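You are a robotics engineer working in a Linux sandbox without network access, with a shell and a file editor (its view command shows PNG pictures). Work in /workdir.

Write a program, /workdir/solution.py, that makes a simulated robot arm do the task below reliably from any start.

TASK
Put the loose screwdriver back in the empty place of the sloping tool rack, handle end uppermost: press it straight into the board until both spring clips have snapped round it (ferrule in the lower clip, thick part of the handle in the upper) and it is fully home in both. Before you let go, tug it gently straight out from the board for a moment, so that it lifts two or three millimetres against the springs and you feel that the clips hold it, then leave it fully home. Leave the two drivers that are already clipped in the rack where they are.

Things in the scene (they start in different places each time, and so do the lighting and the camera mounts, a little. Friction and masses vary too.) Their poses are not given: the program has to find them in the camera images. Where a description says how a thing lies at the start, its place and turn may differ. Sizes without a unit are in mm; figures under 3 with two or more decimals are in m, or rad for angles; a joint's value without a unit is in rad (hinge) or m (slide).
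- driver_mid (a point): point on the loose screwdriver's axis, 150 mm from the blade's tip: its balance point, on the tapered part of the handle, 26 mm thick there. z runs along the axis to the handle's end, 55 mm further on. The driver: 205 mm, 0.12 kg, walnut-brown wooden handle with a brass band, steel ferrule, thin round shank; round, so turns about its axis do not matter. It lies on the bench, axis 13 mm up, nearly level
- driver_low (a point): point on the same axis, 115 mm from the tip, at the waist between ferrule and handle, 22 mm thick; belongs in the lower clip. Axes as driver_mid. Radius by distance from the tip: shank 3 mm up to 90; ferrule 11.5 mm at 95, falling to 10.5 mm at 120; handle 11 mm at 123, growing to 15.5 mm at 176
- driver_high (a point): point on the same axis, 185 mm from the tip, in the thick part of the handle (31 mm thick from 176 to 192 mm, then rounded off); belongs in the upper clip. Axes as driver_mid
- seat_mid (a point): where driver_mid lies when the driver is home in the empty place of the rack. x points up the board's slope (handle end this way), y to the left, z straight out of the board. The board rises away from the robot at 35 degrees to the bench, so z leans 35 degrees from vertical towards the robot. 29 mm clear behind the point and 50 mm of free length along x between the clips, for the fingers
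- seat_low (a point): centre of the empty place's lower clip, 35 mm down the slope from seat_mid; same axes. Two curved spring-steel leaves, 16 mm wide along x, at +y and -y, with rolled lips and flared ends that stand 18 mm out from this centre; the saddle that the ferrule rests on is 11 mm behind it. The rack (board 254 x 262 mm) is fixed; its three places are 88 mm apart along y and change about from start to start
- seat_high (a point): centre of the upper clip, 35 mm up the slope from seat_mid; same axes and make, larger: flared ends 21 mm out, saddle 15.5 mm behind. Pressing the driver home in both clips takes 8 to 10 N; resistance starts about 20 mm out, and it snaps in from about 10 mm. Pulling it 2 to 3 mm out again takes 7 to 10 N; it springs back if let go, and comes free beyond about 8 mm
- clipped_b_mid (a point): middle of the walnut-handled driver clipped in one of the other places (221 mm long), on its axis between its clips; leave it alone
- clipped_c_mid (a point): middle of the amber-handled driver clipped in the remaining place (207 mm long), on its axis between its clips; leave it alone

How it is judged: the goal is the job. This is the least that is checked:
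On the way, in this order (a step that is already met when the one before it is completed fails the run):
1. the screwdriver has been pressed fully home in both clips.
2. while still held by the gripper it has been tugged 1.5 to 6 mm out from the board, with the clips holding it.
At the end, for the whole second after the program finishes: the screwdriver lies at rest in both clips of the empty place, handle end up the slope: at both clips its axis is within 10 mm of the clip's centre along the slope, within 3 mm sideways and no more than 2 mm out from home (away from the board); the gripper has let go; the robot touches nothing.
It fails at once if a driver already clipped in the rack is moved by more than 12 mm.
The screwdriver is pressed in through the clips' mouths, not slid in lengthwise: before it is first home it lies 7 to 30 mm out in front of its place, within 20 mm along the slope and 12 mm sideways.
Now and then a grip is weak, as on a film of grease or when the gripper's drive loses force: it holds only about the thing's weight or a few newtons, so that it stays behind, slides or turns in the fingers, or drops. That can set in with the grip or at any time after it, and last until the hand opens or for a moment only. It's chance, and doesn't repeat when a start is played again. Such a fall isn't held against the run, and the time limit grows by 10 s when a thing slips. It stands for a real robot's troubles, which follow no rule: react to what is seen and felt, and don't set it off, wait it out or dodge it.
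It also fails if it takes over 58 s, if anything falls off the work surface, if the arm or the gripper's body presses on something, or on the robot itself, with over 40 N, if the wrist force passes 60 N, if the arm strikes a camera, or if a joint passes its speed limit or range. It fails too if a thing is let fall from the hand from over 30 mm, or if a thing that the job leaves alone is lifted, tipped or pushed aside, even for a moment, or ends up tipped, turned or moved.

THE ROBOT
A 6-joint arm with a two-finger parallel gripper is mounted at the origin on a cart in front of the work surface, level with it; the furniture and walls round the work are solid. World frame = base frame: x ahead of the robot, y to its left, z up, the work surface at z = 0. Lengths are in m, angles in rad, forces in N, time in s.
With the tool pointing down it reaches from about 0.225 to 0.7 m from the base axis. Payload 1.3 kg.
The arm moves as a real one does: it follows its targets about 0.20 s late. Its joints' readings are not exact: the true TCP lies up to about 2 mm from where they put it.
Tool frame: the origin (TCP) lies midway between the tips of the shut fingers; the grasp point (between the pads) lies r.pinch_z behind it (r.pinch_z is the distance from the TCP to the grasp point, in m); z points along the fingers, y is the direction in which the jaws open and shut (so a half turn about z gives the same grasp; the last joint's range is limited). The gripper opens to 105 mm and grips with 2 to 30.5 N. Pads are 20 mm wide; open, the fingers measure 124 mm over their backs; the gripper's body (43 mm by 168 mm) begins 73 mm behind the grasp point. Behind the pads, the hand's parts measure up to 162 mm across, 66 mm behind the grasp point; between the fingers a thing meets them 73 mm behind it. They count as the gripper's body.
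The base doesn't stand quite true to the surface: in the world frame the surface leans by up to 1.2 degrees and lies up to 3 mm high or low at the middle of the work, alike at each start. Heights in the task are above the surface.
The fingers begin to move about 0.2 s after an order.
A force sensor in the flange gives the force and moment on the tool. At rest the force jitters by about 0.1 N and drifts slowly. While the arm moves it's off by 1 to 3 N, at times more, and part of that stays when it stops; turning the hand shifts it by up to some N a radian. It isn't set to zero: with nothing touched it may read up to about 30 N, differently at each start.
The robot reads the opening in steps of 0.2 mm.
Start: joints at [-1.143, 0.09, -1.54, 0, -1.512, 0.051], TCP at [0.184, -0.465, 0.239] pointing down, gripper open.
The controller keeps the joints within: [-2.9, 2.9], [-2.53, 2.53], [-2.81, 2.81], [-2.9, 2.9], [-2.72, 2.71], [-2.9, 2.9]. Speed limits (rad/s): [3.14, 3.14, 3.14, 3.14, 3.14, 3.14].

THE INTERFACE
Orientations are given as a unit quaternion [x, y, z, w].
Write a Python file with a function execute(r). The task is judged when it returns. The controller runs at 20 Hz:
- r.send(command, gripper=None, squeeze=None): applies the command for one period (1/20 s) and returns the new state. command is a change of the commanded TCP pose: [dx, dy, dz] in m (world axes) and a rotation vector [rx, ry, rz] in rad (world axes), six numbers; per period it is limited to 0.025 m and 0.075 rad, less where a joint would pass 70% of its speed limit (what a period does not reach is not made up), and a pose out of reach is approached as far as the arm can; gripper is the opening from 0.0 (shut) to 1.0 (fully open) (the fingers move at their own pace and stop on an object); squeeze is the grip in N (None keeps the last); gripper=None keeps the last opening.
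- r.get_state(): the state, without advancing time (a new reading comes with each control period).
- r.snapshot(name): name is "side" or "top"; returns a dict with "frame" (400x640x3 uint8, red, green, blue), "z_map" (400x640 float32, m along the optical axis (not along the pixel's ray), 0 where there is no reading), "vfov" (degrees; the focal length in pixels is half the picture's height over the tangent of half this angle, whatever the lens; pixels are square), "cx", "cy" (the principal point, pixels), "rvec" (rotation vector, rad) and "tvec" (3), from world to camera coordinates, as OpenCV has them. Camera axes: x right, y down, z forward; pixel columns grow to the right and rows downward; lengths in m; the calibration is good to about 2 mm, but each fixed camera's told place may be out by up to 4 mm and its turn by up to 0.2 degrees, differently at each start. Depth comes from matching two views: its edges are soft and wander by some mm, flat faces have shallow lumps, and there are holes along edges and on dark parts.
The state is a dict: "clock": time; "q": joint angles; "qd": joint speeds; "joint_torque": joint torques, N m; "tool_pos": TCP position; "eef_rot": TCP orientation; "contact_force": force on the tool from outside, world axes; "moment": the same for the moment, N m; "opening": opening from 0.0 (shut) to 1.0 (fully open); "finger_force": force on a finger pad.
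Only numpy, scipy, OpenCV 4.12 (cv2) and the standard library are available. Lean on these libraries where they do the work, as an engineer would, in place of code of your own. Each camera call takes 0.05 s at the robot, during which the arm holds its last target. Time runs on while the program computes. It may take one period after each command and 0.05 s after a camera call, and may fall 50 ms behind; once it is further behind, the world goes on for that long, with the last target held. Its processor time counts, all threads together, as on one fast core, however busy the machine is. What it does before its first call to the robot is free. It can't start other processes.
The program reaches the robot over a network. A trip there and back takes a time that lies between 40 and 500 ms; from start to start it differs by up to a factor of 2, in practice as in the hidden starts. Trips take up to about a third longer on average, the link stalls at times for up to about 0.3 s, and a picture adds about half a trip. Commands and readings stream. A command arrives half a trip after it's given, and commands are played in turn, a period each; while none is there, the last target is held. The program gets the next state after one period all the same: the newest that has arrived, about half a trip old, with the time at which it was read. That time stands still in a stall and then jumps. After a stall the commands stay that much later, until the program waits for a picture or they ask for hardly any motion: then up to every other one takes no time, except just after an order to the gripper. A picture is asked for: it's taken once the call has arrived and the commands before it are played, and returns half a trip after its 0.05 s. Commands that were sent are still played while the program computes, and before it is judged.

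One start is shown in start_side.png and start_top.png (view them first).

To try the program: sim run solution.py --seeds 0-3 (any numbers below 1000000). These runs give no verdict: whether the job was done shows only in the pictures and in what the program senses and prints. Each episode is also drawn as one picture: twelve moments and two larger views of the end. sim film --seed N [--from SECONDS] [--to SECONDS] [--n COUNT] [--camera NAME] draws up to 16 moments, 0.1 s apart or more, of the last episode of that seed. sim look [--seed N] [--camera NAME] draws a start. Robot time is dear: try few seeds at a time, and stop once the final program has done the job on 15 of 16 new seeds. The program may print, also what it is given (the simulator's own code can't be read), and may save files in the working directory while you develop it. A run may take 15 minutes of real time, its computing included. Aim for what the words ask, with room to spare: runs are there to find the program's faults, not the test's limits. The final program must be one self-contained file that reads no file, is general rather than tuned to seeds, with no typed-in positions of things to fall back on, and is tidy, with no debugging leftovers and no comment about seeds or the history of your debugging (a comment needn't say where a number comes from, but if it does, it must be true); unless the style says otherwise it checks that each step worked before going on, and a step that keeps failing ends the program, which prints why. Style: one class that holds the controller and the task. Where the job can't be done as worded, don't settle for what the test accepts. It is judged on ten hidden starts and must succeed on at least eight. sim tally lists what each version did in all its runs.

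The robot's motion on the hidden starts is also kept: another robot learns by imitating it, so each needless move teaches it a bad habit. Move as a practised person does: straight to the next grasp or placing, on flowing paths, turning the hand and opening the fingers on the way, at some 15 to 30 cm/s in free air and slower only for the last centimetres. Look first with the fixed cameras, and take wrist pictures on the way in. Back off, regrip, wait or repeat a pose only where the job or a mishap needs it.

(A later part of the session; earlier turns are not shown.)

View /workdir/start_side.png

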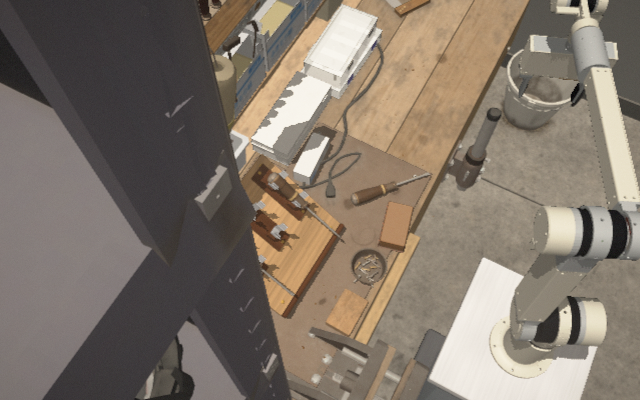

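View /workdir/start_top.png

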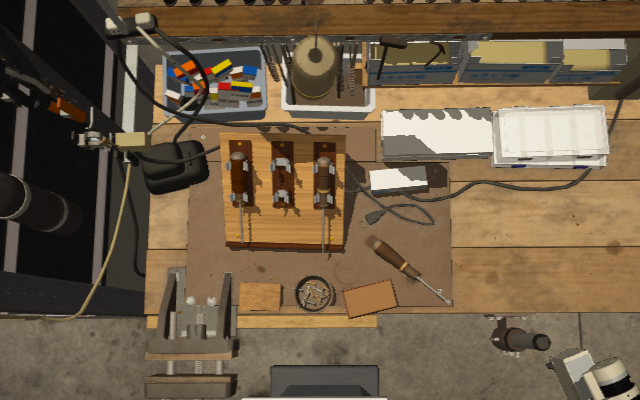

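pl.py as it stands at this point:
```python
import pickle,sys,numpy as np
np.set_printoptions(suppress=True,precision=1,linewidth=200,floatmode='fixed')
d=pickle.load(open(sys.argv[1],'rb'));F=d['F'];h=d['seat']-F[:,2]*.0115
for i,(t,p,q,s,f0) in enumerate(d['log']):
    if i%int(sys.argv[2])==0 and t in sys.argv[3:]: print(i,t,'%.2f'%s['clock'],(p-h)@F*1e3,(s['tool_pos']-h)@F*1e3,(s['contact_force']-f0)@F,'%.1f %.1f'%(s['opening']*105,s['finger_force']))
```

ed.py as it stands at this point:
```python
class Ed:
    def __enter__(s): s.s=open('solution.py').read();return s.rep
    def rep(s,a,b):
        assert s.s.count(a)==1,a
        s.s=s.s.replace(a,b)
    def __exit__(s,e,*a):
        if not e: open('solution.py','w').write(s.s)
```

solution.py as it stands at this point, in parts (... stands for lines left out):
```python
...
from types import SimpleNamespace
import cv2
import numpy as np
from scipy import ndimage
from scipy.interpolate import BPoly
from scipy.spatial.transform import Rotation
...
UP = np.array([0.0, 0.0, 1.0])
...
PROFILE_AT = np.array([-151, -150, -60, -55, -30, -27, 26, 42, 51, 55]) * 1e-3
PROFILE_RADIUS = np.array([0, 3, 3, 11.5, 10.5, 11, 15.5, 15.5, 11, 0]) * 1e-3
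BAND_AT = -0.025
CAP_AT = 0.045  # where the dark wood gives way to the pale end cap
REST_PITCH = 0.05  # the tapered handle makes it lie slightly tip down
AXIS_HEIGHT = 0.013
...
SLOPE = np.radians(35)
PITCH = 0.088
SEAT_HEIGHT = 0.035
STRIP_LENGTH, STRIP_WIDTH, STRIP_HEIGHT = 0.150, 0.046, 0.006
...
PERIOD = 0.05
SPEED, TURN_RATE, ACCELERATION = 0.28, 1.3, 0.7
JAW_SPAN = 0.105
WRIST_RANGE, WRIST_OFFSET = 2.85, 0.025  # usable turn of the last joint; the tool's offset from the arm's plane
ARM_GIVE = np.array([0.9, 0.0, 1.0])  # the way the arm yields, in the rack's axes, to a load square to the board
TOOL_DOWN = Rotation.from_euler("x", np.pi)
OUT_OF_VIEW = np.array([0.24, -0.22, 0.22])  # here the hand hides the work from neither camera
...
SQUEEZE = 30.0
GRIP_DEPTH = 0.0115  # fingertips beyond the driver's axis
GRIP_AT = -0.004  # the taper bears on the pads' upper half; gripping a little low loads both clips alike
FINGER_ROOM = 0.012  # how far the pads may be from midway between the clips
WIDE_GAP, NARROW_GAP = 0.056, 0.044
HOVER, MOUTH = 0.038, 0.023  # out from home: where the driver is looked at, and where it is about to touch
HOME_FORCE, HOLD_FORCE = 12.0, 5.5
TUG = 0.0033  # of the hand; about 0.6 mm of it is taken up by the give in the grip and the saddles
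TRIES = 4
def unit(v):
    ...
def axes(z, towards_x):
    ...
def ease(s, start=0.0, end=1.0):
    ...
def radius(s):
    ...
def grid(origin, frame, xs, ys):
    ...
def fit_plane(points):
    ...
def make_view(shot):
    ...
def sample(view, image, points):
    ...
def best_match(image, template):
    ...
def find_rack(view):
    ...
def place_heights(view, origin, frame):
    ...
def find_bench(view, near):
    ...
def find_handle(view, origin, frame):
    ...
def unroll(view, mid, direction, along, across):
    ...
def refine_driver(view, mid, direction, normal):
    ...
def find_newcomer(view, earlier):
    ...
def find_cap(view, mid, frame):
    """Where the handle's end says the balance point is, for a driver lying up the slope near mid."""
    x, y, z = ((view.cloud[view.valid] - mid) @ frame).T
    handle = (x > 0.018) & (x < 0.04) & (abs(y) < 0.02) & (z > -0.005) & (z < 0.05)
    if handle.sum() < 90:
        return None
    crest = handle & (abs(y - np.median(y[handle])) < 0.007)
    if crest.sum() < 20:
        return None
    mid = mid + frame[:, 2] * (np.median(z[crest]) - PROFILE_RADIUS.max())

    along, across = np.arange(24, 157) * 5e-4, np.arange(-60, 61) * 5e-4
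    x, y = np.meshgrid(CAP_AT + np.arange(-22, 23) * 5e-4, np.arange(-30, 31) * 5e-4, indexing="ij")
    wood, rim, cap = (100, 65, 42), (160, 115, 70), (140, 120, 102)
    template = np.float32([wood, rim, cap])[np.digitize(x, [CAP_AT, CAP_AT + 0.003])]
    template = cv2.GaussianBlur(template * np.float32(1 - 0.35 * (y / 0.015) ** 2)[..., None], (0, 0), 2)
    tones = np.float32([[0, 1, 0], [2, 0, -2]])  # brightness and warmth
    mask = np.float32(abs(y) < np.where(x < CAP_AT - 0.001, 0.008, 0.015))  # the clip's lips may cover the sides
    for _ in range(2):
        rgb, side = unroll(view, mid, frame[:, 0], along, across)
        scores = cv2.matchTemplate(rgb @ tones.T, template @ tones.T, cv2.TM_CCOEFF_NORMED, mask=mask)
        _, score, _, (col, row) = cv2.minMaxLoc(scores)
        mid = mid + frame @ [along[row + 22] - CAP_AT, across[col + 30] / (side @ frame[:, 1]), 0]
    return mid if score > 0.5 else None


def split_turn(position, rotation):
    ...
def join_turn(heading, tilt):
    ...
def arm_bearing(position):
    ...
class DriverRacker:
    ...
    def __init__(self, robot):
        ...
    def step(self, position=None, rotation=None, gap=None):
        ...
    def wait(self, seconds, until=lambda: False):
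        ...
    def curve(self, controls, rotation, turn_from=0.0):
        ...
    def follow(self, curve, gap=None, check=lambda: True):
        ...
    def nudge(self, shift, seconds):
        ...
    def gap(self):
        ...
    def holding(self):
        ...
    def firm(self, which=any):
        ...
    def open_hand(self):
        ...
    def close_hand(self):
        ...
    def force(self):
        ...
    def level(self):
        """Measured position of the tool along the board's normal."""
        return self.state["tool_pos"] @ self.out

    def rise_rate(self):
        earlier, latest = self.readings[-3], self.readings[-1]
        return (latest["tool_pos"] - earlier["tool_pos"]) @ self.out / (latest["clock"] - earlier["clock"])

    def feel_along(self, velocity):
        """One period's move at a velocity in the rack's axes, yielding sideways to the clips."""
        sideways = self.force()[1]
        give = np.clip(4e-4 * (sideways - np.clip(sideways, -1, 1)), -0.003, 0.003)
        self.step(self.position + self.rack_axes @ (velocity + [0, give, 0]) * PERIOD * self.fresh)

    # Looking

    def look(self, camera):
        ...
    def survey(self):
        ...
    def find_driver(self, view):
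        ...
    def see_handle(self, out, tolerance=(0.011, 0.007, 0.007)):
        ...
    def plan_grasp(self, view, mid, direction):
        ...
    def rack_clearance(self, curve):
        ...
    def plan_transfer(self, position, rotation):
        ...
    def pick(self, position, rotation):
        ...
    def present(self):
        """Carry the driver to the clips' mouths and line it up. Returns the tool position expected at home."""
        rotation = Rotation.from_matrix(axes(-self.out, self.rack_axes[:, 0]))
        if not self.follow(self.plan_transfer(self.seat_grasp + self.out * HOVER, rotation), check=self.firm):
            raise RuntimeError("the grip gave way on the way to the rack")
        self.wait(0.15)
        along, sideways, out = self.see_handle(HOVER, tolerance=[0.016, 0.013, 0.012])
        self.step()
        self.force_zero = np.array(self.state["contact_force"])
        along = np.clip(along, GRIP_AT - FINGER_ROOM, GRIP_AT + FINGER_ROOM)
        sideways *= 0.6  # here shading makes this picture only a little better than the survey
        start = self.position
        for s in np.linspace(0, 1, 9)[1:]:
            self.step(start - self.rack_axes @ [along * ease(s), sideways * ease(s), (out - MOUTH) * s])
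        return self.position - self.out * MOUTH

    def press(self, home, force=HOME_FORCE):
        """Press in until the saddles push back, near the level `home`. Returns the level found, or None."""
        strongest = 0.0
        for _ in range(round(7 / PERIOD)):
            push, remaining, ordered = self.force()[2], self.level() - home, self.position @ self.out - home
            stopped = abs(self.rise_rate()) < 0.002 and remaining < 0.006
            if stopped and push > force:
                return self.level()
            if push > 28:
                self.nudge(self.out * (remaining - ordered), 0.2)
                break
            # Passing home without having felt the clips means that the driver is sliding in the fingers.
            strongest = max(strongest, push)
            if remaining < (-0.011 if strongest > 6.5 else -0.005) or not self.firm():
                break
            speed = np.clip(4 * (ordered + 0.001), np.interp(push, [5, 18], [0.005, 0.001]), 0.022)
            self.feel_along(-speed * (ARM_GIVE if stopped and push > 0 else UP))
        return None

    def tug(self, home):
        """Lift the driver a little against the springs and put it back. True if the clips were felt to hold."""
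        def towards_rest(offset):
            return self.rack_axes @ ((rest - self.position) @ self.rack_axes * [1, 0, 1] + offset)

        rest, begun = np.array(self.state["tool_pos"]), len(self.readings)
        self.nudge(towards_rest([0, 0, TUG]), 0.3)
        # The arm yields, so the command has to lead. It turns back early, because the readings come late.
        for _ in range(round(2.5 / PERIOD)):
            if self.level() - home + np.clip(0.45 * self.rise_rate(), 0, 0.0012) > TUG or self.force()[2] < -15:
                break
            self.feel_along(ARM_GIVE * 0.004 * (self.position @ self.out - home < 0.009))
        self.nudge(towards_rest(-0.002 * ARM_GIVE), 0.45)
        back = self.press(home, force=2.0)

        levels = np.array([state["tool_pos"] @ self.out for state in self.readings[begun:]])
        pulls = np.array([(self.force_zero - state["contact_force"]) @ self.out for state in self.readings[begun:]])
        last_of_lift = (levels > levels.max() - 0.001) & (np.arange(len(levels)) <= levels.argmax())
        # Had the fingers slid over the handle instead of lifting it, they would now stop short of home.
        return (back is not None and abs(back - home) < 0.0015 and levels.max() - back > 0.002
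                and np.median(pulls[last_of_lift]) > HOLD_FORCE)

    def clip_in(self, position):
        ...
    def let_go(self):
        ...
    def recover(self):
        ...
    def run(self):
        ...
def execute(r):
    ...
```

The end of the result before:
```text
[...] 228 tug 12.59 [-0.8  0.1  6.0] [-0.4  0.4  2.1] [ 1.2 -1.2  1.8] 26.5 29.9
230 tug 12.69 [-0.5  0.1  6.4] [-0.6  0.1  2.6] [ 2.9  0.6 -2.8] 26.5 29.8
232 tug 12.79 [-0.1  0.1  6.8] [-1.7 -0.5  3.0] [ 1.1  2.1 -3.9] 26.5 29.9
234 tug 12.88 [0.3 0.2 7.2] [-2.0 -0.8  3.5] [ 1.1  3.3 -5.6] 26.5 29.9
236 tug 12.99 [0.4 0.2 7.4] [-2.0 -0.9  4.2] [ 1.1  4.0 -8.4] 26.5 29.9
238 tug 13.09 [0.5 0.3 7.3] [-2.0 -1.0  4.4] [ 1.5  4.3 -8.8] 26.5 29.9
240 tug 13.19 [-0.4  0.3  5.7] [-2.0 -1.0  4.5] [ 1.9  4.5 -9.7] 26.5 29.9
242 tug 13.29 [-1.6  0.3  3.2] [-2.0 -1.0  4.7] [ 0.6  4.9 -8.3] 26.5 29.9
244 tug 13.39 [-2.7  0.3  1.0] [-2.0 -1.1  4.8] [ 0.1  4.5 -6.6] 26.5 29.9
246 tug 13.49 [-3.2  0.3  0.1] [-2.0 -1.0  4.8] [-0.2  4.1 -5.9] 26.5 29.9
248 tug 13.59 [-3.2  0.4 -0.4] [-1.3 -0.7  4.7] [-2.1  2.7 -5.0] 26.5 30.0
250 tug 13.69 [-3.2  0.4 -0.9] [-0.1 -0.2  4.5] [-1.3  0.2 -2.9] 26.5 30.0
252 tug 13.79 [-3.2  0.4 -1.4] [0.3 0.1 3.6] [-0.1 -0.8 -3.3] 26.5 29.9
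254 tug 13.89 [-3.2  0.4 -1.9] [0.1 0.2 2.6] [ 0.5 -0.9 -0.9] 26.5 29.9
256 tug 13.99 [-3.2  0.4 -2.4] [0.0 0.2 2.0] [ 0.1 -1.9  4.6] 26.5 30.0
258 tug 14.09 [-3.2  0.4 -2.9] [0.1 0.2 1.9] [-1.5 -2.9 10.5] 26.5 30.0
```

```bash
cd /workdir; python3 pl.py data/r_3547.pkl 1 tug; python3 pl.py data/r_5009.pkl 3 press tug let_go | tail -52
```

```text
193 tug 10.97 [-3.3 -0.4 -2.7] [ 2.3 -0.8  1.4] [-3.0 -2.0 12.3] 26.8 30.0
194 tug 11.03 [-2.2 -0.4 -1.2] [ 2.5 -0.8  1.3] [-2.5 -2.0 12.1] 26.8 30.0
195 tug 11.08 [-0.8 -0.4  0.7] [ 2.9 -0.8  1.2] [-1.1 -2.4 11.7] 26.8 30.0
196 tug 11.13 [ 0.6 -0.4  2.6] [ 3.1 -0.8  1.2] [-1.9 -2.4 12.6] 26.8 30.0
197 tug 11.18 [ 1.8 -0.4  4.1] [ 3.1 -0.8  1.2] [-2.2 -2.7 13.4] 26.8 30.0
198 tug 11.23 [ 2.2 -0.4  4.7] [ 3.1 -0.8  1.2] [-2.5 -2.8 13.8] 26.8 30.0
199 tug 11.28 [ 2.4 -0.4  4.9] [ 3.2 -0.8  1.2] [-2.1 -2.4 13.7] 26.8 30.0
200 tug 11.32 [ 2.6 -0.5  5.1] [ 3.1 -0.8  1.2] [-2.4 -2.6 13.9] 26.8 30.0
201 tug 11.38 [ 2.7 -0.5  5.3] [ 3.1 -0.8  1.2] [-1.2 -1.7  9.9] 26.8 30.0
202 tug 11.43 [ 2.9 -0.5  5.5] [ 3.1 -0.8  1.4] [ 0.8 -1.6  2.2] 26.8 29.9
203 tug 11.48 [ 3.1 -0.5  5.7] [ 2.9 -0.9  1.7] [ 2.7 -0.8 -1.8] 26.8 29.8
204 tug 11.53 [ 3.3 -0.5  5.9] [ 2.7 -0.9  2.0] [ 2.8 -0.8 -3.1] 26.8 29.8
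205 tug 11.58 [ 3.5 -0.5  6.1] [ 1.9 -1.1  2.1] [ 1.3 -0.0 -1.5] 26.8 29.9
206 tug 11.63 [ 3.6 -0.5  6.3] [ 1.0 -1.3  2.2] [ 1.0 -0.0 -2.9] 26.8 29.9
207 tug 11.68 [ 3.8 -0.5  6.5] [ 0.8 -1.3  2.5] [ 1.5  0.1 -5.0] 26.8 29.9
208 tug 11.73 [ 4.0 -0.5  6.7] [ 0.8 -1.3  2.9] [ 1.4  0.5 -5.9] 26.8 29.9
209 tug 11.78 [ 4.2 -0.5  6.9] [ 0.8 -1.3  3.3] [ 0.8  0.6 -7.6] 26.8 29.9
210 tug 11.83 [ 4.4 -0.5  7.1] [ 0.8 -1.4  3.8] [-0.7  1.4 -4.6] 26.8 29.9
211 tug 11.88 [ 4.2 -0.5  6.8] [ 1.0 -1.4  4.3] [-0.1  0.5 -7.3] 26.8 29.9
212 tug 11.93 [ 3.9 -0.5  6.1] [ 1.0 -1.4  4.6] [-0.4  1.0 -8.5] 26.8 29.9
213 tug 11.97 [ 3.3 -0.5  5.1] [ 1.1 -1.5  4.9] [-0.5  1.0 -7.8] 26.8 29.9
214 tug 12.03 [ 2.7 -0.5  3.9] [ 1.4 -1.5  5.4] [-1.2  1.0 -7.3] 26.8 30.0
215 tug 12.08 [ 2.0 -0.5  2.6] [ 1.8 -1.5  5.8] [-1.7  0.8 -6.8] 26.8 30.0
216 tug 12.13 [ 1.4 -0.5  1.4] [ 2.2 -1.4  6.2] [-1.8  0.7 -7.1] 26.8 30.0
217 tug 12.18 [ 0.9 -0.5  0.4] [ 2.6 -1.4  6.5] [-2.3  0.8 -6.5] 26.8 30.0
218 tug 12.23 [ 0.5 -0.5 -0.3] [ 3.1 -1.3  6.7] [-2.1 -0.0 -6.4] 26.8 30.0
219 tug 12.28 [ 0.4 -0.5 -0.6] [ 3.2 -1.3  6.8] [-2.2  0.0 -6.4] 26.8 30.0
220 tug 12.32 [ 0.4 -0.5 -0.8] [ 3.5 -1.2  6.8] [-2.8 -0.1 -5.9] 26.8 30.0
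221 tug 12.38 [ 0.4 -0.5 -1.1] [ 4.4 -1.0  6.8] [-2.5 -0.7 -5.3] 26.8 30.0
222 tug 12.43 [ 0.4 -0.5 -1.3] [ 5.3 -0.8  6.8] [-2.5 -0.7 -4.5] 26.8 30.0
223 tug 12.47 [ 0.4 -0.5 -1.6] [ 6.0 -0.8  6.5] [-1.9 -1.3 -3.3] 26.8 30.0
224 tug 12.53 [ 0.4 -0.5 -1.8] [ 6.4 -0.8  5.7] [-0.5 -1.9 -3.6] 26.8 29.9
225 tug 12.58 [ 0.4 -0.5 -2.1] [ 6.3 -0.9  4.8] [-0.1 -1.9 -4.3] 26.8 29.9
226 tug 12.62 [ 0.4 -0.6 -2.3] [ 6.1 -0.9  4.1] [-0.2 -1.7 -3.1] 26.8 29.9
227 tug 12.68 [ 0.4 -0.6 -2.6] [ 5.7 -0.9  3.2] [-0.3 -1.8 -2.4] 26.8 29.9
228 tug 12.72 [ 0.4 -0.6 -2.8] [ 5.3 -0.9  2.6] [ 0.3 -1.4 -2.1] 26.8 29.9
229 tug 12.78 [ 0.4 -0.6 -3.1] [ 5.0 -0.9  2.0] [ 0.5 -1.7 -1.7] 26.8 29.9
230 tug 12.83 [ 0.4 -0.6 -3.3] [ 4.6 -0.9  1.4] [-0.0 -2.2  2.3] 26.8 29.9
231 tug 12.88 [ 0.4 -0.6 -3.6] [ 4.6 -0.9  1.3] [-0.5 -2.5  6.1] 26.8 30.0
232 tug 12.93 [ 0.4 -0.7 -3.8] [ 4.7 -0.9  1.3] [-1.4 -2.7  9.5] 26.8 30.0
135 press 7.92 [ 2.5  2.4 23.5] [ 1.3  1.0 32.1] [0.5 0.1 0.0] 27.5 29.9
138 press 8.06 [ 2.5  2.4 20.2] [ 3.0  1.6 28.3] [-0.5  0.2  0.5] 27.5 29.9
141 press 8.21 [ 2.5  2.4 16.9] [ 3.8  2.1 25.0] [-0.0  0.8  1.8] 27.5 30.0
144 press 8.36 [ 2.5  2.5 13.6] [ 4.8  2.8 22.4] [0.2 2.3 4.5] 27.5 29.9
147 press 8.52 [ 2.5  2.6 10.3] [ 5.2  3.1 19.2] [0.0 3.0 6.2] 27.5 29.9
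150 press 8.66 [2.5 2.7 7.0] [ 5.4  3.0 16.2] [0.4 3.3 6.8] 27.5 29.9
153 press 8.82 [2.5 2.9 5.0] [ 4.1  3.0 11.9] [1.4 5.3 3.9] 27.5 29.9
156 press 8.97 [2.5 3.1 3.9] [2.7 2.9 8.2] [0.2 6.2 6.4] 27.2 30.0
159 press 9.11 [2.5 3.4 3.2] [2.7 3.0 5.9] [-0.1  5.9  4.5] 27.2 29.9
162 press 9.26 [2.5 3.7 2.4] [1.9 3.2 4.0] [ 0.5  6.6 -0.7] 27.2 29.9
165 press 9.41 [2.5 4.1 1.7] [1.7 3.3 3.3] [-1.6  7.0  5.8] 27.2 30.0
168 press 9.57 [2.1 4.4 1.1] [2.1 3.4 3.1] [-3.0  6.4 10.3] 27.2 30.1
171 tug 9.71 [2.1 4.5 2.3] [2.8 3.5 3.1] [-3.7  5.8 12.7] 27.2 30.1
174 tug 9.86 [2.3 4.5 6.0] [3.4 3.6 3.0] [-4.0  5.2 14.3] 27.2 30.1
177 tug 10.02 [2.6 4.7 6.8] [3.4 3.5 3.0] [-3.4  5.3 13.9] 27.2 30.1
180 tug 10.16 [3.2 5.0 7.4] [3.4 3.5 3.2] [1.2 7.4 1.4] 27.2 29.9
183 tug 10.31 [3.7 5.3 8.0] [3.2 3.2 3.4] [ 2.7  6.9 -2.3] 27.2 29.8
186 tug 10.47 [4.3 5.7 8.6] [2.6 3.0 3.6] [ 2.6  7.5 -2.8] 27.2 29.8
189 tug 10.61 [4.8 6.1 9.2] [2.1 3.0 3.6] [ 2.3  7.3 -2.9] 27.2 29.9
192 tug 10.76 [5.3 6.5 9.8] [1.6 3.1 3.8] [ 2.7  6.7 -4.4] 27.2 29.9
195 tug 10.92 [ 5.9  6.8 10.4] [1.5 3.0 3.9] [ 3.1  6.7 -6.9] 27.2 29.8
198 tug 11.07 [ 6.4  7.2 11.0] [1.4 3.1 4.2] [ 2.3  6.2 -6.9] 27.2 29.9
201 tug 11.21 [ 7.0  7.5 11.6] [1.4 3.1 4.3] [ 2.6  6.4 -8.6] 27.2 29.9
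204 tug 11.37 [ 7.5  7.8 12.2] [1.3 3.1 4.6] [  2.3   6.1 -10.0] 27.2 29.9
207 tug 11.51 [ 7.5  8.1 12.2] [1.3 3.2 4.9] [ 1.9  5.9 -9.8] 27.2 29.9
210 tug 11.67 [ 7.5  8.4 12.2] [1.3 3.2 5.1] [ 1.4  5.4 -9.5] 27.2 29.9
213 tug 11.82 [ 7.5  8.6 12.2] [1.3 3.3 5.2] [  1.7   5.0 -10.0] 27.2 29.9
216 tug 11.96 [ 7.5  8.9 12.2] [1.4 3.4 5.3] [  1.7   4.3 -10.2] 27.2 29.9
219 tug 12.11 [ 7.5  9.1 12.2] [1.4 3.5 5.4] [ 1.8  4.1 -9.8] 27.2 29.9
222 tug 12.27 [ 7.5  9.2 12.2] [1.4 3.6 5.4] [ 1.9  4.0 -9.8] 27.2 29.9
225 tug 12.42 [ 7.5  9.4 12.2] [1.4 3.7 5.5] [  1.7   3.5 -10.0] 27.2 29.9
228 tug 12.57 [5.7 9.4 9.3] [1.4 3.7 5.5] [ 1.8  3.1 -9.9] 27.2 29.9
231 tug 12.72 [2.3 9.4 4.0] [1.4 3.7 5.5] [ 1.1  3.3 -9.6] 27.2 29.9
234 tug 12.87 [0.5 9.4 1.1] [2.1 3.9 5.5] [-1.8  2.0 -6.3] 27.2 30.0
237 tug 13.01 [0.5 9.4 0.4] [4.5 5.0 4.9] [ 0.3 -1.7 -2.8] 27.2 29.9
240 tug 13.17 [ 0.5  9.3 -0.4] [4.7 5.7 3.5] [ 1.4 -5.9  1.1] 27.2 29.9
243 tug 13.31 [ 0.5  9.0 -1.1] [4.8 5.7 3.2] [-0.2 -7.1  5.7] 27.2 30.0
246 let_go 13.47 [ 0.5  8.9 -1.4] [4.8 5.7 3.1] [-1.3 -7.9 11.3] 27.2 30.0
249 let_go 13.62 [ 0.5  8.9 -1.4] [4.9 5.7 3.0] [-2.4 -9.0 15.2] 27.2 30.1
252 let_go 13.77 [ 0.5  8.9 -1.4] [5.4 7.3 2.2] [1.7 0.3 1.3] 35.1 0.0
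255 let_go 13.91 [0.5 8.9 3.9] [3.9 8.7 0.9] [0.9 0.1 1.7] 43.6 0.0
258 let_go 14.07 [ 0.5  8.9 24.9] [3.2 9.0 0.4] [ 1.4 -0.2  1.6] 44.1 0.0
261 let_go 14.22 [ 0.5  8.9 47.2] [-1.0  8.3  3.0] [1.0 0.9 0.6] 44.1 0.0
264 let_go 14.37 [ 0.5  8.9 59.7] [-0.1  8.3 22.2] [1.1 1.5 1.1] 44.1 0.0
267 let_go 14.51 [ 0.5  8.9 66.8] [ 1.2  8.7 42.1] [1.1 1.1 1.4] 44.1 0.0
```

```bash
cd /workdir; python3 - <<'E'
from ed import Ed
with Ed() as rep:
    rep('''    def feel_along(self, velocity):
        """One period's move at a velocity in the rack's axes, yielding sideways to the clips."""
        sideways = self.force()[1]
        give = np.clip(4e-4 * (sideways - np.clip(sideways, -1, 1)), -0.003, 0.003)
        self.step(self.position + self.rack_axes @ (velocity + [0, give, 0]) * PERIOD * self.fresh)
''','''    def feel_along(self, velocity):
        """One period's move at a velocity in the rack's axes; none while no readings arrive."""
        self.step(self.position + self.rack_axes @ velocity * PERIOD * self.fresh)
''')
    rep("""            push, remaining, ordered = self.force()[2], self.level() - home, self.position @ self.out - home
""","""            _, sideways, push = self.force()
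            remaining, ordered = self.level() - home, self.position @ self.out - home
""")
    rep("""            self.feel_along(-speed * (ARM_GIVE if stopped and push > 0 else UP))
""","""            centring = np.clip(3e-4 * (sideways - np.clip(sideways, -1, 1)), -0.0025, 0.0025)
            self.feel_along([0, centring, 0] - speed * (ARM_GIVE if stopped and push > -2 else UP))
""")
    rep("""        self.nudge(towards_rest([0, 0, TUG]), 0.3)
""","""        self.nudge(towards_rest([-0.001, 0, TUG]), 0.3)
""")
    rep("""        for _ in range(round(2.5 / PERIOD)):
            if self.level() - home + np.clip(0.45 * self.rise_rate(), 0, 0.0012) > TUG or self.force()[2] < -15:
                break
            self.feel_along(ARM_GIVE * 0.004 * (self.position @ self.out - home < 0.009))
        self.nudge(towards_rest(-0.002 * ARM_GIVE), 0.45)
""","""        for _ in range(round(3 / PERIOD)):
            short = home + TUG - self.level() - np.clip(0.3 * self.rise_rate(), 0, 0.001)
            pull = -self.force()[2]
            if short < 0 or pull > 15:
                break
            speed = np.clip(3 * short, 0.0025, 0.005 if pull > 0 else 0.003)
            self.feel_along((ARM_GIVE + UP) / 2 * speed * (self.position @ self.out - home < 0.01))
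        self.nudge(towards_rest([-0.003, 0, -0.002]), 0.25)
        self.wait(0.45, lambda: self.force()[2] > 2)
""")
    rep("""    mid = mid + frame[:, 2] * (np.median(z[crest]) - PROFILE_RADIUS.max())
""","""    mid = mid + frame[:, 2] * (np.median(z[crest]) - 0.0145)
""")
    rep("handle = (x > 0.018) & (x < 0.04)","handle = (x > 0.02) & (x < 0.042)")
    rep("along = np.clip(along, GRIP_AT","along = np.clip(along + PRESS_DRIFT, GRIP_AT")
    rep("TRIES = 4\n","PRESS_DRIFT = 0.0015  # how far the yielding arm carries the driver up the slope\nTRIES = 4\n")
E
cat > inj.part <<'E'

class Weak:
    """test double: weak grip from a trigger until the hand opens (or for DUR periods); pad force reads normal"""
    def __init__(s,r): s.r=r;s.on=0;s.used=False;s.d=None;s.n=0;s.last=''
    def __getattr__(s,n): return getattr(s.r,n)
    def send(s,c,gripper=None,squeeze=None):
        s.n=s.n+1 if s.d.tag==s.last else 0;s.last=s.d.tag
        tag,n,dur,kind=s.plan()
        if not s.used and s.d.tag==tag and (s.n>=n if n>=0 else np.linalg.norm(s.d.position-s.d.seat_grasp)<-n*1e-3): s.used=True;s.on=dur;print('INJECT',tag,n,dur,kind,s.d.state['tool_pos']*1e3)
        if gripper and gripper>.3: s.on=0
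        if s.on:
            s.on-=1
            if kind=='drop': gripper=.38 if s.on else 0.
            else: squeeze=2.
        st=dict(s.r.send(c,gripper=gripper,squeeze=squeeze))
        if kind=='grease' and 1<st['finger_force']<25 and st['opening']<.3: st['finger_force']=30.
        return st
    def plan(s): return PLAN['%.0f'%(abs(s.d.pics[0][2]['tvec'][0])*1e5)]
_ex=execute;_i=Dev.__init__
def init(s,r): r.d=s;_i(s,r)
Dev.__init__=init
def execute(r): _ex(Weak(r))
E
cat solution.py dev.part inj.part > inj.py; cat >> inj.py <<'E'
PLAN={'3547':('present',0,9999,'grease'),'5009':('tug',0,9999,'grease'),'4112':('present',1,6,'drop'),'4234':('present',20,6,'drop'),'3691':('press',12,9999,'drive'),'3675':('present',-70,6,'drop')}
E
sim run inj.py --seeds 13-18
```

```text
seed 13: stopped at 15.23 s: the force at the wrist passed 60 N (15.23 s, 0.63 s of it while the program computed)
  peaks (forces smoothed over 0.04 s; joint_speed as a share of its limit): {'wrist_N': 60.36, 'joint_speed': 0.56}
  printed:
    pick t=5.1 gap 26.3 q6 -2.12 tilt 4 F [0.6 0.4 0.4] at [ 521.0 -265.6   -0.1] shift [-0.2  0.4  0.4]
    INJECT present -70 6 drop [551.2  63.5 207.2]
    Setback: the driver has shifted in the fingers.
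    data/r_3675.pkl
seed 14: ran (21.78 s, 0.44 s of it while the program computed)
  peaks (forces smoothed over 0.04 s; joint_speed as a share of its limit): {'wrist_N': 18.0, 'joint_speed': 0.29}
  printed:
    pick t=4.1 gap 26.8 q6 -0.73 tilt 3 F [-0.9  0.8  1.9] at [ 436.0 -267.4   -4.0] shift [ 2.1 -4.3 -1.4]
      seen present [ 3.5 -2.0 37.8]
    INJECT press 12 9999 drive [587.0  -2.9 144.1]
    press t=8.1 False end [-9.4  0.6 11.3] F [ 0.8 -0.9  4.1] snap 7.1 maxFy 1.3 gap 26.1
      seen press [ 1.0 -1.0  2.5]
    The driver is in the clips but was not felt to hold: taking a new grip.
    press t=11.5 True end [-7.3  0.3 -3.1] F [-0.2  0.8 13.2] snap 2.9 maxFy 1.4 gap 24.9
    tug t=14.5 False lift 4.16 pull 1.4 push 12.9 back -7.09 [-1.1 -0.2  4.2]
      seen tug [-4.0 -0.0 -0.5]
    The driver is in the clips but was not felt to hold: taking a new grip.
    press t=17.0 True end [-7.6  0.6  0.4] F [-1.0  1.0 12.4] snap 0.0 maxFy 1.0 gap 25.6
    tug t=18.9 True lift 2.74 pull 10.6 push 18.5 back 0.27 [-1.3  2.8  5.7]
      seen let_go [-7.0 -0.5 -1.5]
    The driver is home in both clips, and they held when it was tugged.
    data/r_3691.pkl
seed 15: stopped at 12.68 s: the force at the wrist passed 60 N (12.68 s, 0.68 s of it while the program computed)
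  peaks (forces smoothed over 0.04 s; joint_speed as a share of its limit): {'wrist_N': 60.21, 'joint_speed': 0.45}
  printed:
    pick t=4.6 gap 26.3 q6 -1.54 tilt 3 F [0.6 0.3 0.1] at [ 432.8 -211.3   -0.0] shift [ 1.0 -2.8 -3.3]
    INJECT present 20 6 drop [ 456.5 -155.4  114.7]
    Setback: the grip gave way on the way to the rack.
    data/r_4234.pkl
seed 16: ran (19.3 s, 0.42 s of it while the program computed)
  peaks (forces smoothed over 0.04 s; joint_speed as a share of its limit): {'wrist_N': 16.21, 'joint_speed': 0.22}
  printed:
    pick t=3.8 gap 27.5 q6 0.96 tilt 2 F [1.5 0.2 0.3] at [ 462.5 -234.4   -2.3] shift [ 2.6 -1.2 -2.2]
      seen present [-5.5 -4.6 36.7]
    press t=9.1 True end [-0.0  3.5  3.2] F [-4.9  5.4 14.5] snap 7.5 maxFy 6.6 gap 27.2
    INJECT tug 0 9999 grease [606.0 117.8 137.3]
    tug t=11.3 False lift 4.74 pull 1.0 push 16.3 back -5.25 [1.0 4.3 4.4]
      seen tug [-2.5 -1.0 -1.5]
    The driver is in the clips but was not felt to hold: taking a new grip.
    press t=14.5 True end [ 3.3  4.0 -0.5] F [-4.6  1.9 12.3] snap 0.0 maxFy 6.0 gap 27.5
    tug t=16.4 True lift 2.79 pull 9.9 push 15.5 back 0.24 [-0.5  0.1  4.2]
      seen let_go [-1.0 -1.0 -1.1]
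    The driver is home in both clips, and they held when it was tugged.
    data/r_5009.pkl
seed 17: ran (21.48 s, 0.62 s of it while the program computed)
  peaks (forces smoothed over 0.04 s; joint_speed as a share of its limit): {'wrist_N': 29.62, 'joint_speed': 0.42}
  printed:
    pick t=4.6 gap 26.1 q6 -1.31 tilt 3 F [-1.3 -0.3  1.1] at [ 473.9 -262.0   -1.8] shift [ 1.8 -5.4 -0.0]
    INJECT present 1 6 drop [ 474.5 -262.8   -0.1]
    Setback: the grip gave way on the way to the rack.
    pick t=11.5 gap 25.8 q6 -1.25 tilt 3 F [ 1.0 -0.6  0.1] at [ 480.2 -263.5   -1.9] shift [ 1.8 -5.4 -0.0]
      seen present [ 3.5 -5.0 38.8]
    press t=16.1 True end [-10.6   4.5   3.0] F [-5.6  5.7 22.0] snap 9.4 maxFy 7.3 gap 25.8
    tug t=18.5 True lift 3.14 pull 9.1 push 29.4 back 0.24 [-3.9  5.7 13.1]
      seen let_go [-3.0  0.5  2.8]
    The driver is home in both clips, and they held when it was tugged.
    data/r_4112.pkl
seed 18: ran (32.21 s, 0.62 s of it while the program computed)
  peaks (forces smoothed over 0.04 s; joint_speed as a share of its limit): {'wrist_N': 17.76, 'joint_speed': 0.52}
  printed:
    pick t=5.3 gap 26.8 q6 -1.80 tilt 4 F [0.7 0.1 1.2] at [ 474.9 -213.1   -4.9] shift [ 0.7 -1.9 -0.5]
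    INJECT present 0 9999 grease [ 475.4 -213.9   -3.2]
    Setback: the driver has shifted in the fingers.
    pick t=17.6 gap 27.0 q6 -1.75 tilt 4 F [ 0.4 -0.4  0.8] at [ 481.5 -214.8   -5.2] shift [ 0.7 -1.9 -0.5]
      seen present [-1.0  0.5 39.0]
    press t=22.5 True end [-3.7 -0.9  1.6] F [-2.9 -1.8 13.4] snap 7.8 maxFy 2.3 gap 26.8
    tug t=24.4 False lift 4.85 pull 8.9 push 16.7 back 1.75 [-0.2 -2.9  9.8]
      seen tug [ 4.0  1.0 -3.2]
    The driver is in the clips but was not felt to hold: taking a new grip.
    press t=27.2 True end [-2.2 -0.7 -0.1] F [-3.8 -3.0 12.5] snap 0.0 maxFy 3.2 gap 25.3
    tug t=29.1 True lift 5.20 pull 7.7 push 14.7 back 0.20 [ 0.9 -2.6  3.6]
      seen let_go [ 6.0  1.0 -2.7]
    The driver is home in both clips, and they held when it was tugged.
    data/r_3547.pkl
seed 13 drawn, picture: /workdir/pics/film_43_13.png
seed 14 drawn, picture: /workdir/pics/film_43_14.png
seed 15 drawn, picture: /workdir/pics/film_43_15.png
seed 16 drawn, picture: /workdir/pics/film_43_16.png
seed 17 drawn, picture: /workdir/pics/film_43_17.png
seed 18 drawn, picture: /workdir/pics/film_43_18.png
6 run
```

```bash
cd /workdir; sim film --seed 13 --from 7.5 --to 15.2 --n 12 --camera top; sim film --seed 15 --from 5.5 --to 12.6 --n 12 --camera top; python3 pl.py data/r_3675.pkl 5 present recover pick | tail -34;echo; python3 pl.py data/r_4234.pkl 5 recover pick | tail -28; echo; python3 pl.py data/r_4112.pkl 2 press tug|head -24
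```

```text
picture: /workdir/pics/part_0_13.png
picture: /workdir/pics/part_1_15.png
100 present 5.89 [ -40.9 -350.3   32.7] [ -79.7 -402.0  -21.3] [-1.4 -0.3  0.5] 26.3 29.9
105 present 6.13 [ -25.2 -300.6   56.5] [ -46.3 -366.0   20.8] [ 0.2  0.1 -2.4] 26.3 29.9
110 present 6.39 [ -15.5 -251.5   71.5] [ -27.7 -315.5   50.2] [-0.4  0.1 -0.3] 26.3 29.9
115 present 6.63 [  -9.3 -204.2   80.8] [ -16.8 -267.3   67.2] [-2.1 -0.9 -0.2] 26.3 29.9
120 present 6.78 [  -5.5 -158.8   86.0] [ -12.2 -238.4   74.5] [-1.5 -1.6 -1.0] 26.3 29.9
125 present 7.13 [  -3.4 -115.3   87.5] [  -6.5 -187.1   83.8] [-3.2 -1.7  0.5] 26.3 29.9
130 present 7.38 [ -2.6 -73.3  85.4] [  -3.9 -150.9   86.6] [-3.1 -2.6  1.1] 26.3 29.9
135 present 7.64 [ -2.9 -31.3  77.0] [  -2.1 -107.0   87.4] [-5.4 -2.1  1.7] 26.3 29.9
140 present 7.88 [-3.9 -2.7 56.4] [ -1.4 -67.0  84.3] [-5.9 -0.4  1.3] 26.3 29.9
145 present 8.13 [-4.0 -0.0 40.8] [  0.7 -26.2  77.3] [-6.7 -0.6  1.4] 26.3 29.9
150 present 8.38 [-4.0  0.0 38.0] [-3.0 -4.6 55.9] [-6.5 -0.3  2.4] 38.4 0.0
155 recover 9.02 [-8.3 -7.8 62.3] [-3.0 -0.1 39.3] [-6.1 -0.8  2.5] 0.5 0.0
160 recover 9.26 [-28.8 -45.0 100.7] [-4.1 -5.4 53.2] [-6.2 -0.5  1.7] 28.9 0.0
165 recover 9.51 [-52.6 -88.2 130.0] [-21.9 -34.6  88.5] [-6.1 -0.9  1.9] 43.8 0.0
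170 recover 9.76 [ -79.0 -136.1  156.8] [-45.5 -76.8 119.0] [-4.3 -0.1  3.5] 44.1 0.0
175 recover 10.02 [-108.1 -188.8  182.8] [ -71.9 -124.3  147.6] [-4.0  0.1  2.4] 44.1 0.0
180 recover 10.27 [-139.1 -245.2  208.1] [ -96.7 -175.2  175.2] [-3.0 -0.1  3.0] 44.1 0.0
185 recover 10.52 [-170.9 -302.8  232.1] [-126.6 -230.9  201.1] [-2.0 -0.9  3.6] 44.1 0.0
190 recover 10.76 [-200.8 -357.1  253.6] [-157.1 -286.5  225.0] [-3.9 -0.2  1.5] 44.1 0.0
195 recover 11.02 [-215.0 -382.9  263.5] [-188.9 -344.2  248.4] [-4.0 -0.4  2.1] 44.1 0.0
200 recover 11.27 [-220.5 -392.8  267.2] [-208.1 -377.7  261.9] [-2.2 -0.7  2.9] 44.1 0.0
205 pick 11.99 [-215.5 -376.9  262.5] [-219.5 -393.4  268.2] [-3.1 -1.0  2.0] 44.1 0.0
210 pick 12.24 [-199.1 -322.9  245.5] [-216.3 -383.9  265.0] [-3.5 -1.0  2.9] 54.2 0.0
215 pick 12.49 [-181.8 -262.2  224.8] [-202.2 -340.0  251.0] [-2.4 -0.7  2.3] 55.9 0.0
220 pick 12.74 [-167.8 -207.3  203.7] [-184.6 -280.0  232.5] [-3.3 -0.4  3.2] 55.9 0.0
225 pick 12.98 [-157.4 -159.8  183.0] [-172.5 -225.5  211.8] [-3.1  0.7  3.4] 55.9 0.0
230 pick 13.23 [-150.6 -119.8  162.8] [-161.0 -175.9  191.5] [-3.8 -0.4  3.5] 55.9 0.0
235 pick 13.47 [-147.3  -86.7  142.8] [-153.3 -135.0  172.0] [-5.3 -0.1  3.4] 55.9 0.0
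240 pick 13.74 [-147.3  -59.5  122.5] [-148.5  -97.5  150.9] [-3.4  1.9  3.3] 55.9 0.0
245 pick 13.99 [-150.9  -37.5  101.0] [-147.5  -68.7  130.8] [-4.6  2.5  3.4] 55.9 0.0
250 pick 14.24 [-159.7  -20.1   75.5] [-149.9  -45.3  109.8] [-4.4  2.9  2.1] 55.9 0.0
255 pick 14.49 [-182.9   -8.0   33.4] [-156.9  -26.5   85.5] [-4.4  4.1  3.2] 55.9 0.0
260 pick 14.73 [-204.7   -7.8    2.4] [-171.0  -11.8   51.1] [-3.1  5.0  3.9] 55.9 0.0
265 pick 14.99 [-213.2   -8.6   -9.2] [-195.4   -8.1   13.4] [-3.8  4.5  2.2] 55.9 0.0

55 pick 3.62 [-173.8 -315.7   -9.7] [-140.3 -325.3   43.4] [-2.7 -2.1  2.8] 55.9 0.0
60 pick 3.86 [-184.4 -314.9  -25.8] [-163.6 -317.6    2.9] [-2.8 -3.1  1.3] 55.9 0.0
65 pick 4.12 [-187.0 -314.7  -29.7] [-179.4 -315.8  -20.4] [ 0.3  0.7 -0.4] 55.9 0.0
70 pick 4.36 [-187.0 -314.7  -29.7] [-185.1 -315.4  -27.8] [-0.1  0.1 -0.5] 54.2 0.0
75 pick 4.61 [-187.0 -314.7  -29.7] [-185.5 -315.4  -28.7] [ 0.5  0.4 -0.2] 26.3 29.9
110 recover 6.37 [ -35.9 -102.8   95.5] [ -41.7 -118.0   90.3] [-0.2  2.6 -1.3] 8.1 0.0
115 recover 6.57 [ -35.7 -106.8  101.2] [ -37.0 -104.2   92.5] [-0.6  2.7 -1.7] 0.5 0.0
120 recover 6.87 [ -35.7 -106.8  101.2] [ -34.3 -106.0  101.7] [-0.1  2.7 -1.5] 0.5 0.0
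125 recover 7.12 [ -35.7 -106.8  101.2] [ -34.7 -107.2  101.9] [ 0.5  2.7 -1.6] 0.5 0.0
130 recover 7.37 [ -35.7 -106.8  101.2] [ -34.6 -107.4  102.0] [ 0.3  2.0 -1.4] 39.3 0.0
135 recover 7.62 [ -39.0 -117.0  124.0] [ -34.6 -107.4  102.0] [ 0.4  2.3 -1.8] 44.1 0.0
140 recover 7.86 [ -62.2 -151.8  154.9] [ -34.9 -109.1  108.0] [ 1.3  1.7 -2.4] 44.1 0.0
145 recover 8.11 [ -92.6 -193.7  181.3] [ -48.8 -129.7  134.5] [-1.3  3.6 -1.1] 44.1 0.0
150 recover 8.36 [-129.0 -242.2  207.1] [ -73.9 -166.7  162.5] [-0.4  2.9 -0.6] 44.1 0.0
155 recover 8.61 [-168.6 -294.1  232.0] [-103.0 -210.7  189.9] [ 0.3  3.6 -0.4] 44.1 0.0
160 recover 8.86 [-199.7 -334.3  250.0] [-139.7 -260.0  215.9] [ 0.5  2.2 -0.6] 44.1 0.0
165 recover 9.12 [-212.0 -350.2  256.9] [-179.2 -311.3  240.2] [ 1.0  2.9 -1.6] 44.1 0.0
170 pick 9.96 [-214.8 -353.3  258.1] [-214.3 -355.1  259.6] [ 0.1  3.1 -0.9] 44.1 0.0
175 pick 10.20 [-200.7 -324.8  244.0] [-214.1 -354.5  259.4] [ 0.3  3.2 -0.9] 44.1 0.0
180 pick 10.46 [-177.5 -273.0  215.2] [-202.5 -332.1  249.6] [ 0.7  1.7 -0.2] 55.9 0.0
185 pick 10.70 [-161.9 -229.7  186.0] [-183.8 -287.1  224.0] [ 1.3  2.4 -1.1] 55.9 0.0
190 pick 10.95 [-154.3 -196.7  158.1] [-166.4 -242.0  195.1] [ 0.5  2.1 -0.3] 55.9 0.0
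195 pick 11.21 [-153.3 -171.7  130.4] [-156.6 -205.5  166.2] [0.9 2.5 0.5] 55.9 0.0
200 pick 11.45 [-159.1 -152.7  100.8] [-154.2 -179.5  139.5] [ 0.7  0.1 -0.4] 55.9 0.0
205 pick 11.70 [-175.0 -138.1   62.8] [-157.6 -159.0  110.6] [ 0.7  0.0 -0.1] 55.9 0.0
210 pick 11.95 [-203.0 -130.9   16.9] [-166.3 -143.0   75.4] [ 0.6 -0.5  0.3] 55.9 0.0
215 pick 12.21 [-215.9 -129.7   -1.8] [-193.6 -133.5   28.9] [ 1.2 -1.0 -0.6] 55.9 0.0
220 pick 12.45 [-219.9 -129.4   -7.4] [-202.5 -131.5    6.1] [-4.3  3.6 -6.1] 55.9 5.2

258 press 14.73 [-9.0  3.0 20.0] [-3.4  0.4 33.8] [-0.1  0.7  0.4] 25.8 29.9
260 press 14.79 [-9.0  3.0 17.8] [-3.4  1.0 32.0] [-0.4  0.2 -0.5] 25.8 29.9
262 press 14.95 [-9.0  3.0 17.8] [-4.4  2.3 26.5] [-0.4  0.3  1.0] 25.8 29.9
264 press 15.04 [-9.0  3.0 15.6] [-5.2  2.9 23.9] [0.6 1.8 2.5] 25.8 29.9
266 press 15.15 [-9.0  3.0 13.4] [-5.3  3.4 22.5] [1.3 2.8 4.0] 25.8 29.9
268 press 15.25 [-9.0  3.1 11.2] [-5.9  3.5 20.9] [0.9 4.5 5.1] 25.8 29.9
270 press 15.35 [-9.0  3.2  9.0] [-6.5  3.6 19.0] [1.3 3.8 5.8] 25.8 29.9
272 press 15.44 [-9.0  3.3  6.8] [-7.2  3.6 17.1] [1.1 4.7 9.4] 25.8 29.9
274 press 15.54 [-9.0  3.4  4.6] [-8.1  3.6 14.6] [1.5 5.6 6.2] 25.8 29.9
276 press 15.65 [-9.0  3.5  2.4] [-9.9  3.5 11.6] [1.3 4.1 6.4] 25.8 29.9
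278 press 15.75 [-9.0  3.6  0.9] [-10.4   3.6   8.9] [1.3 5.5 2.4] 25.8 29.9
280 press 15.85 [-9.0  3.7 -0.1] [-12.2   3.8   5.8] [0.8 7.2 2.4] 25.8 29.9
282 press 15.94 [-9.0  3.9 -0.7] [-12.6   4.2   3.6] [-0.2  7.3  5.0] 25.8 30.0
284 press 16.04 [-9.0  4.1 -1.1] [-11.6   4.4   3.1] [-4.7  6.1 19.2] 25.8 30.1
286 tug 16.15 [-9.2  4.2 -0.7] [-9.8  4.5  2.9] [-5.7  6.1 24.3] 25.8 30.2
288 tug 16.24 [-10.3   4.2   2.5] [-8.7  4.6  2.8] [-6.3  6.2 27.0] 25.8 30.2
290 tug 16.35 [-11.4   4.2   5.7] [-7.7  4.7  2.7] [-6.3  6.4 29.0] 25.8 30.2
292 tug 16.45 [-11.6   4.2   6.4] [-7.4  4.7  2.7] [-6.2  5.7 28.9] 25.8 30.2
294 tug 16.55 [-11.4   4.2   6.7] [-7.4  4.7  2.7] [-5.6  5.2 25.0] 25.8 30.2
296 tug 16.64 [-11.3   4.2   7.0] [-7.5  4.7  3.1] [4.7 5.0 0.7] 25.8 29.8
298 tug 16.75 [-11.1   4.2   7.4] [-10.0   4.5   3.4] [ 3.6  5.0 -1.8] 25.8 29.8
300 tug 16.85 [-10.9   4.2   7.9] [-11.9   4.3   3.6] [ 3.0  5.0 -3.4] 25.8 29.9
302 tug 16.95 [-10.7   4.2   8.4] [-12.9   4.3   3.7] [ 3.3  4.9 -4.6] 25.8 29.9
304 tug 17.04 [-10.4   4.2   8.9] [-13.4   4.3   3.7] [ 3.0  4.9 -5.5] 25.8 29.9
```

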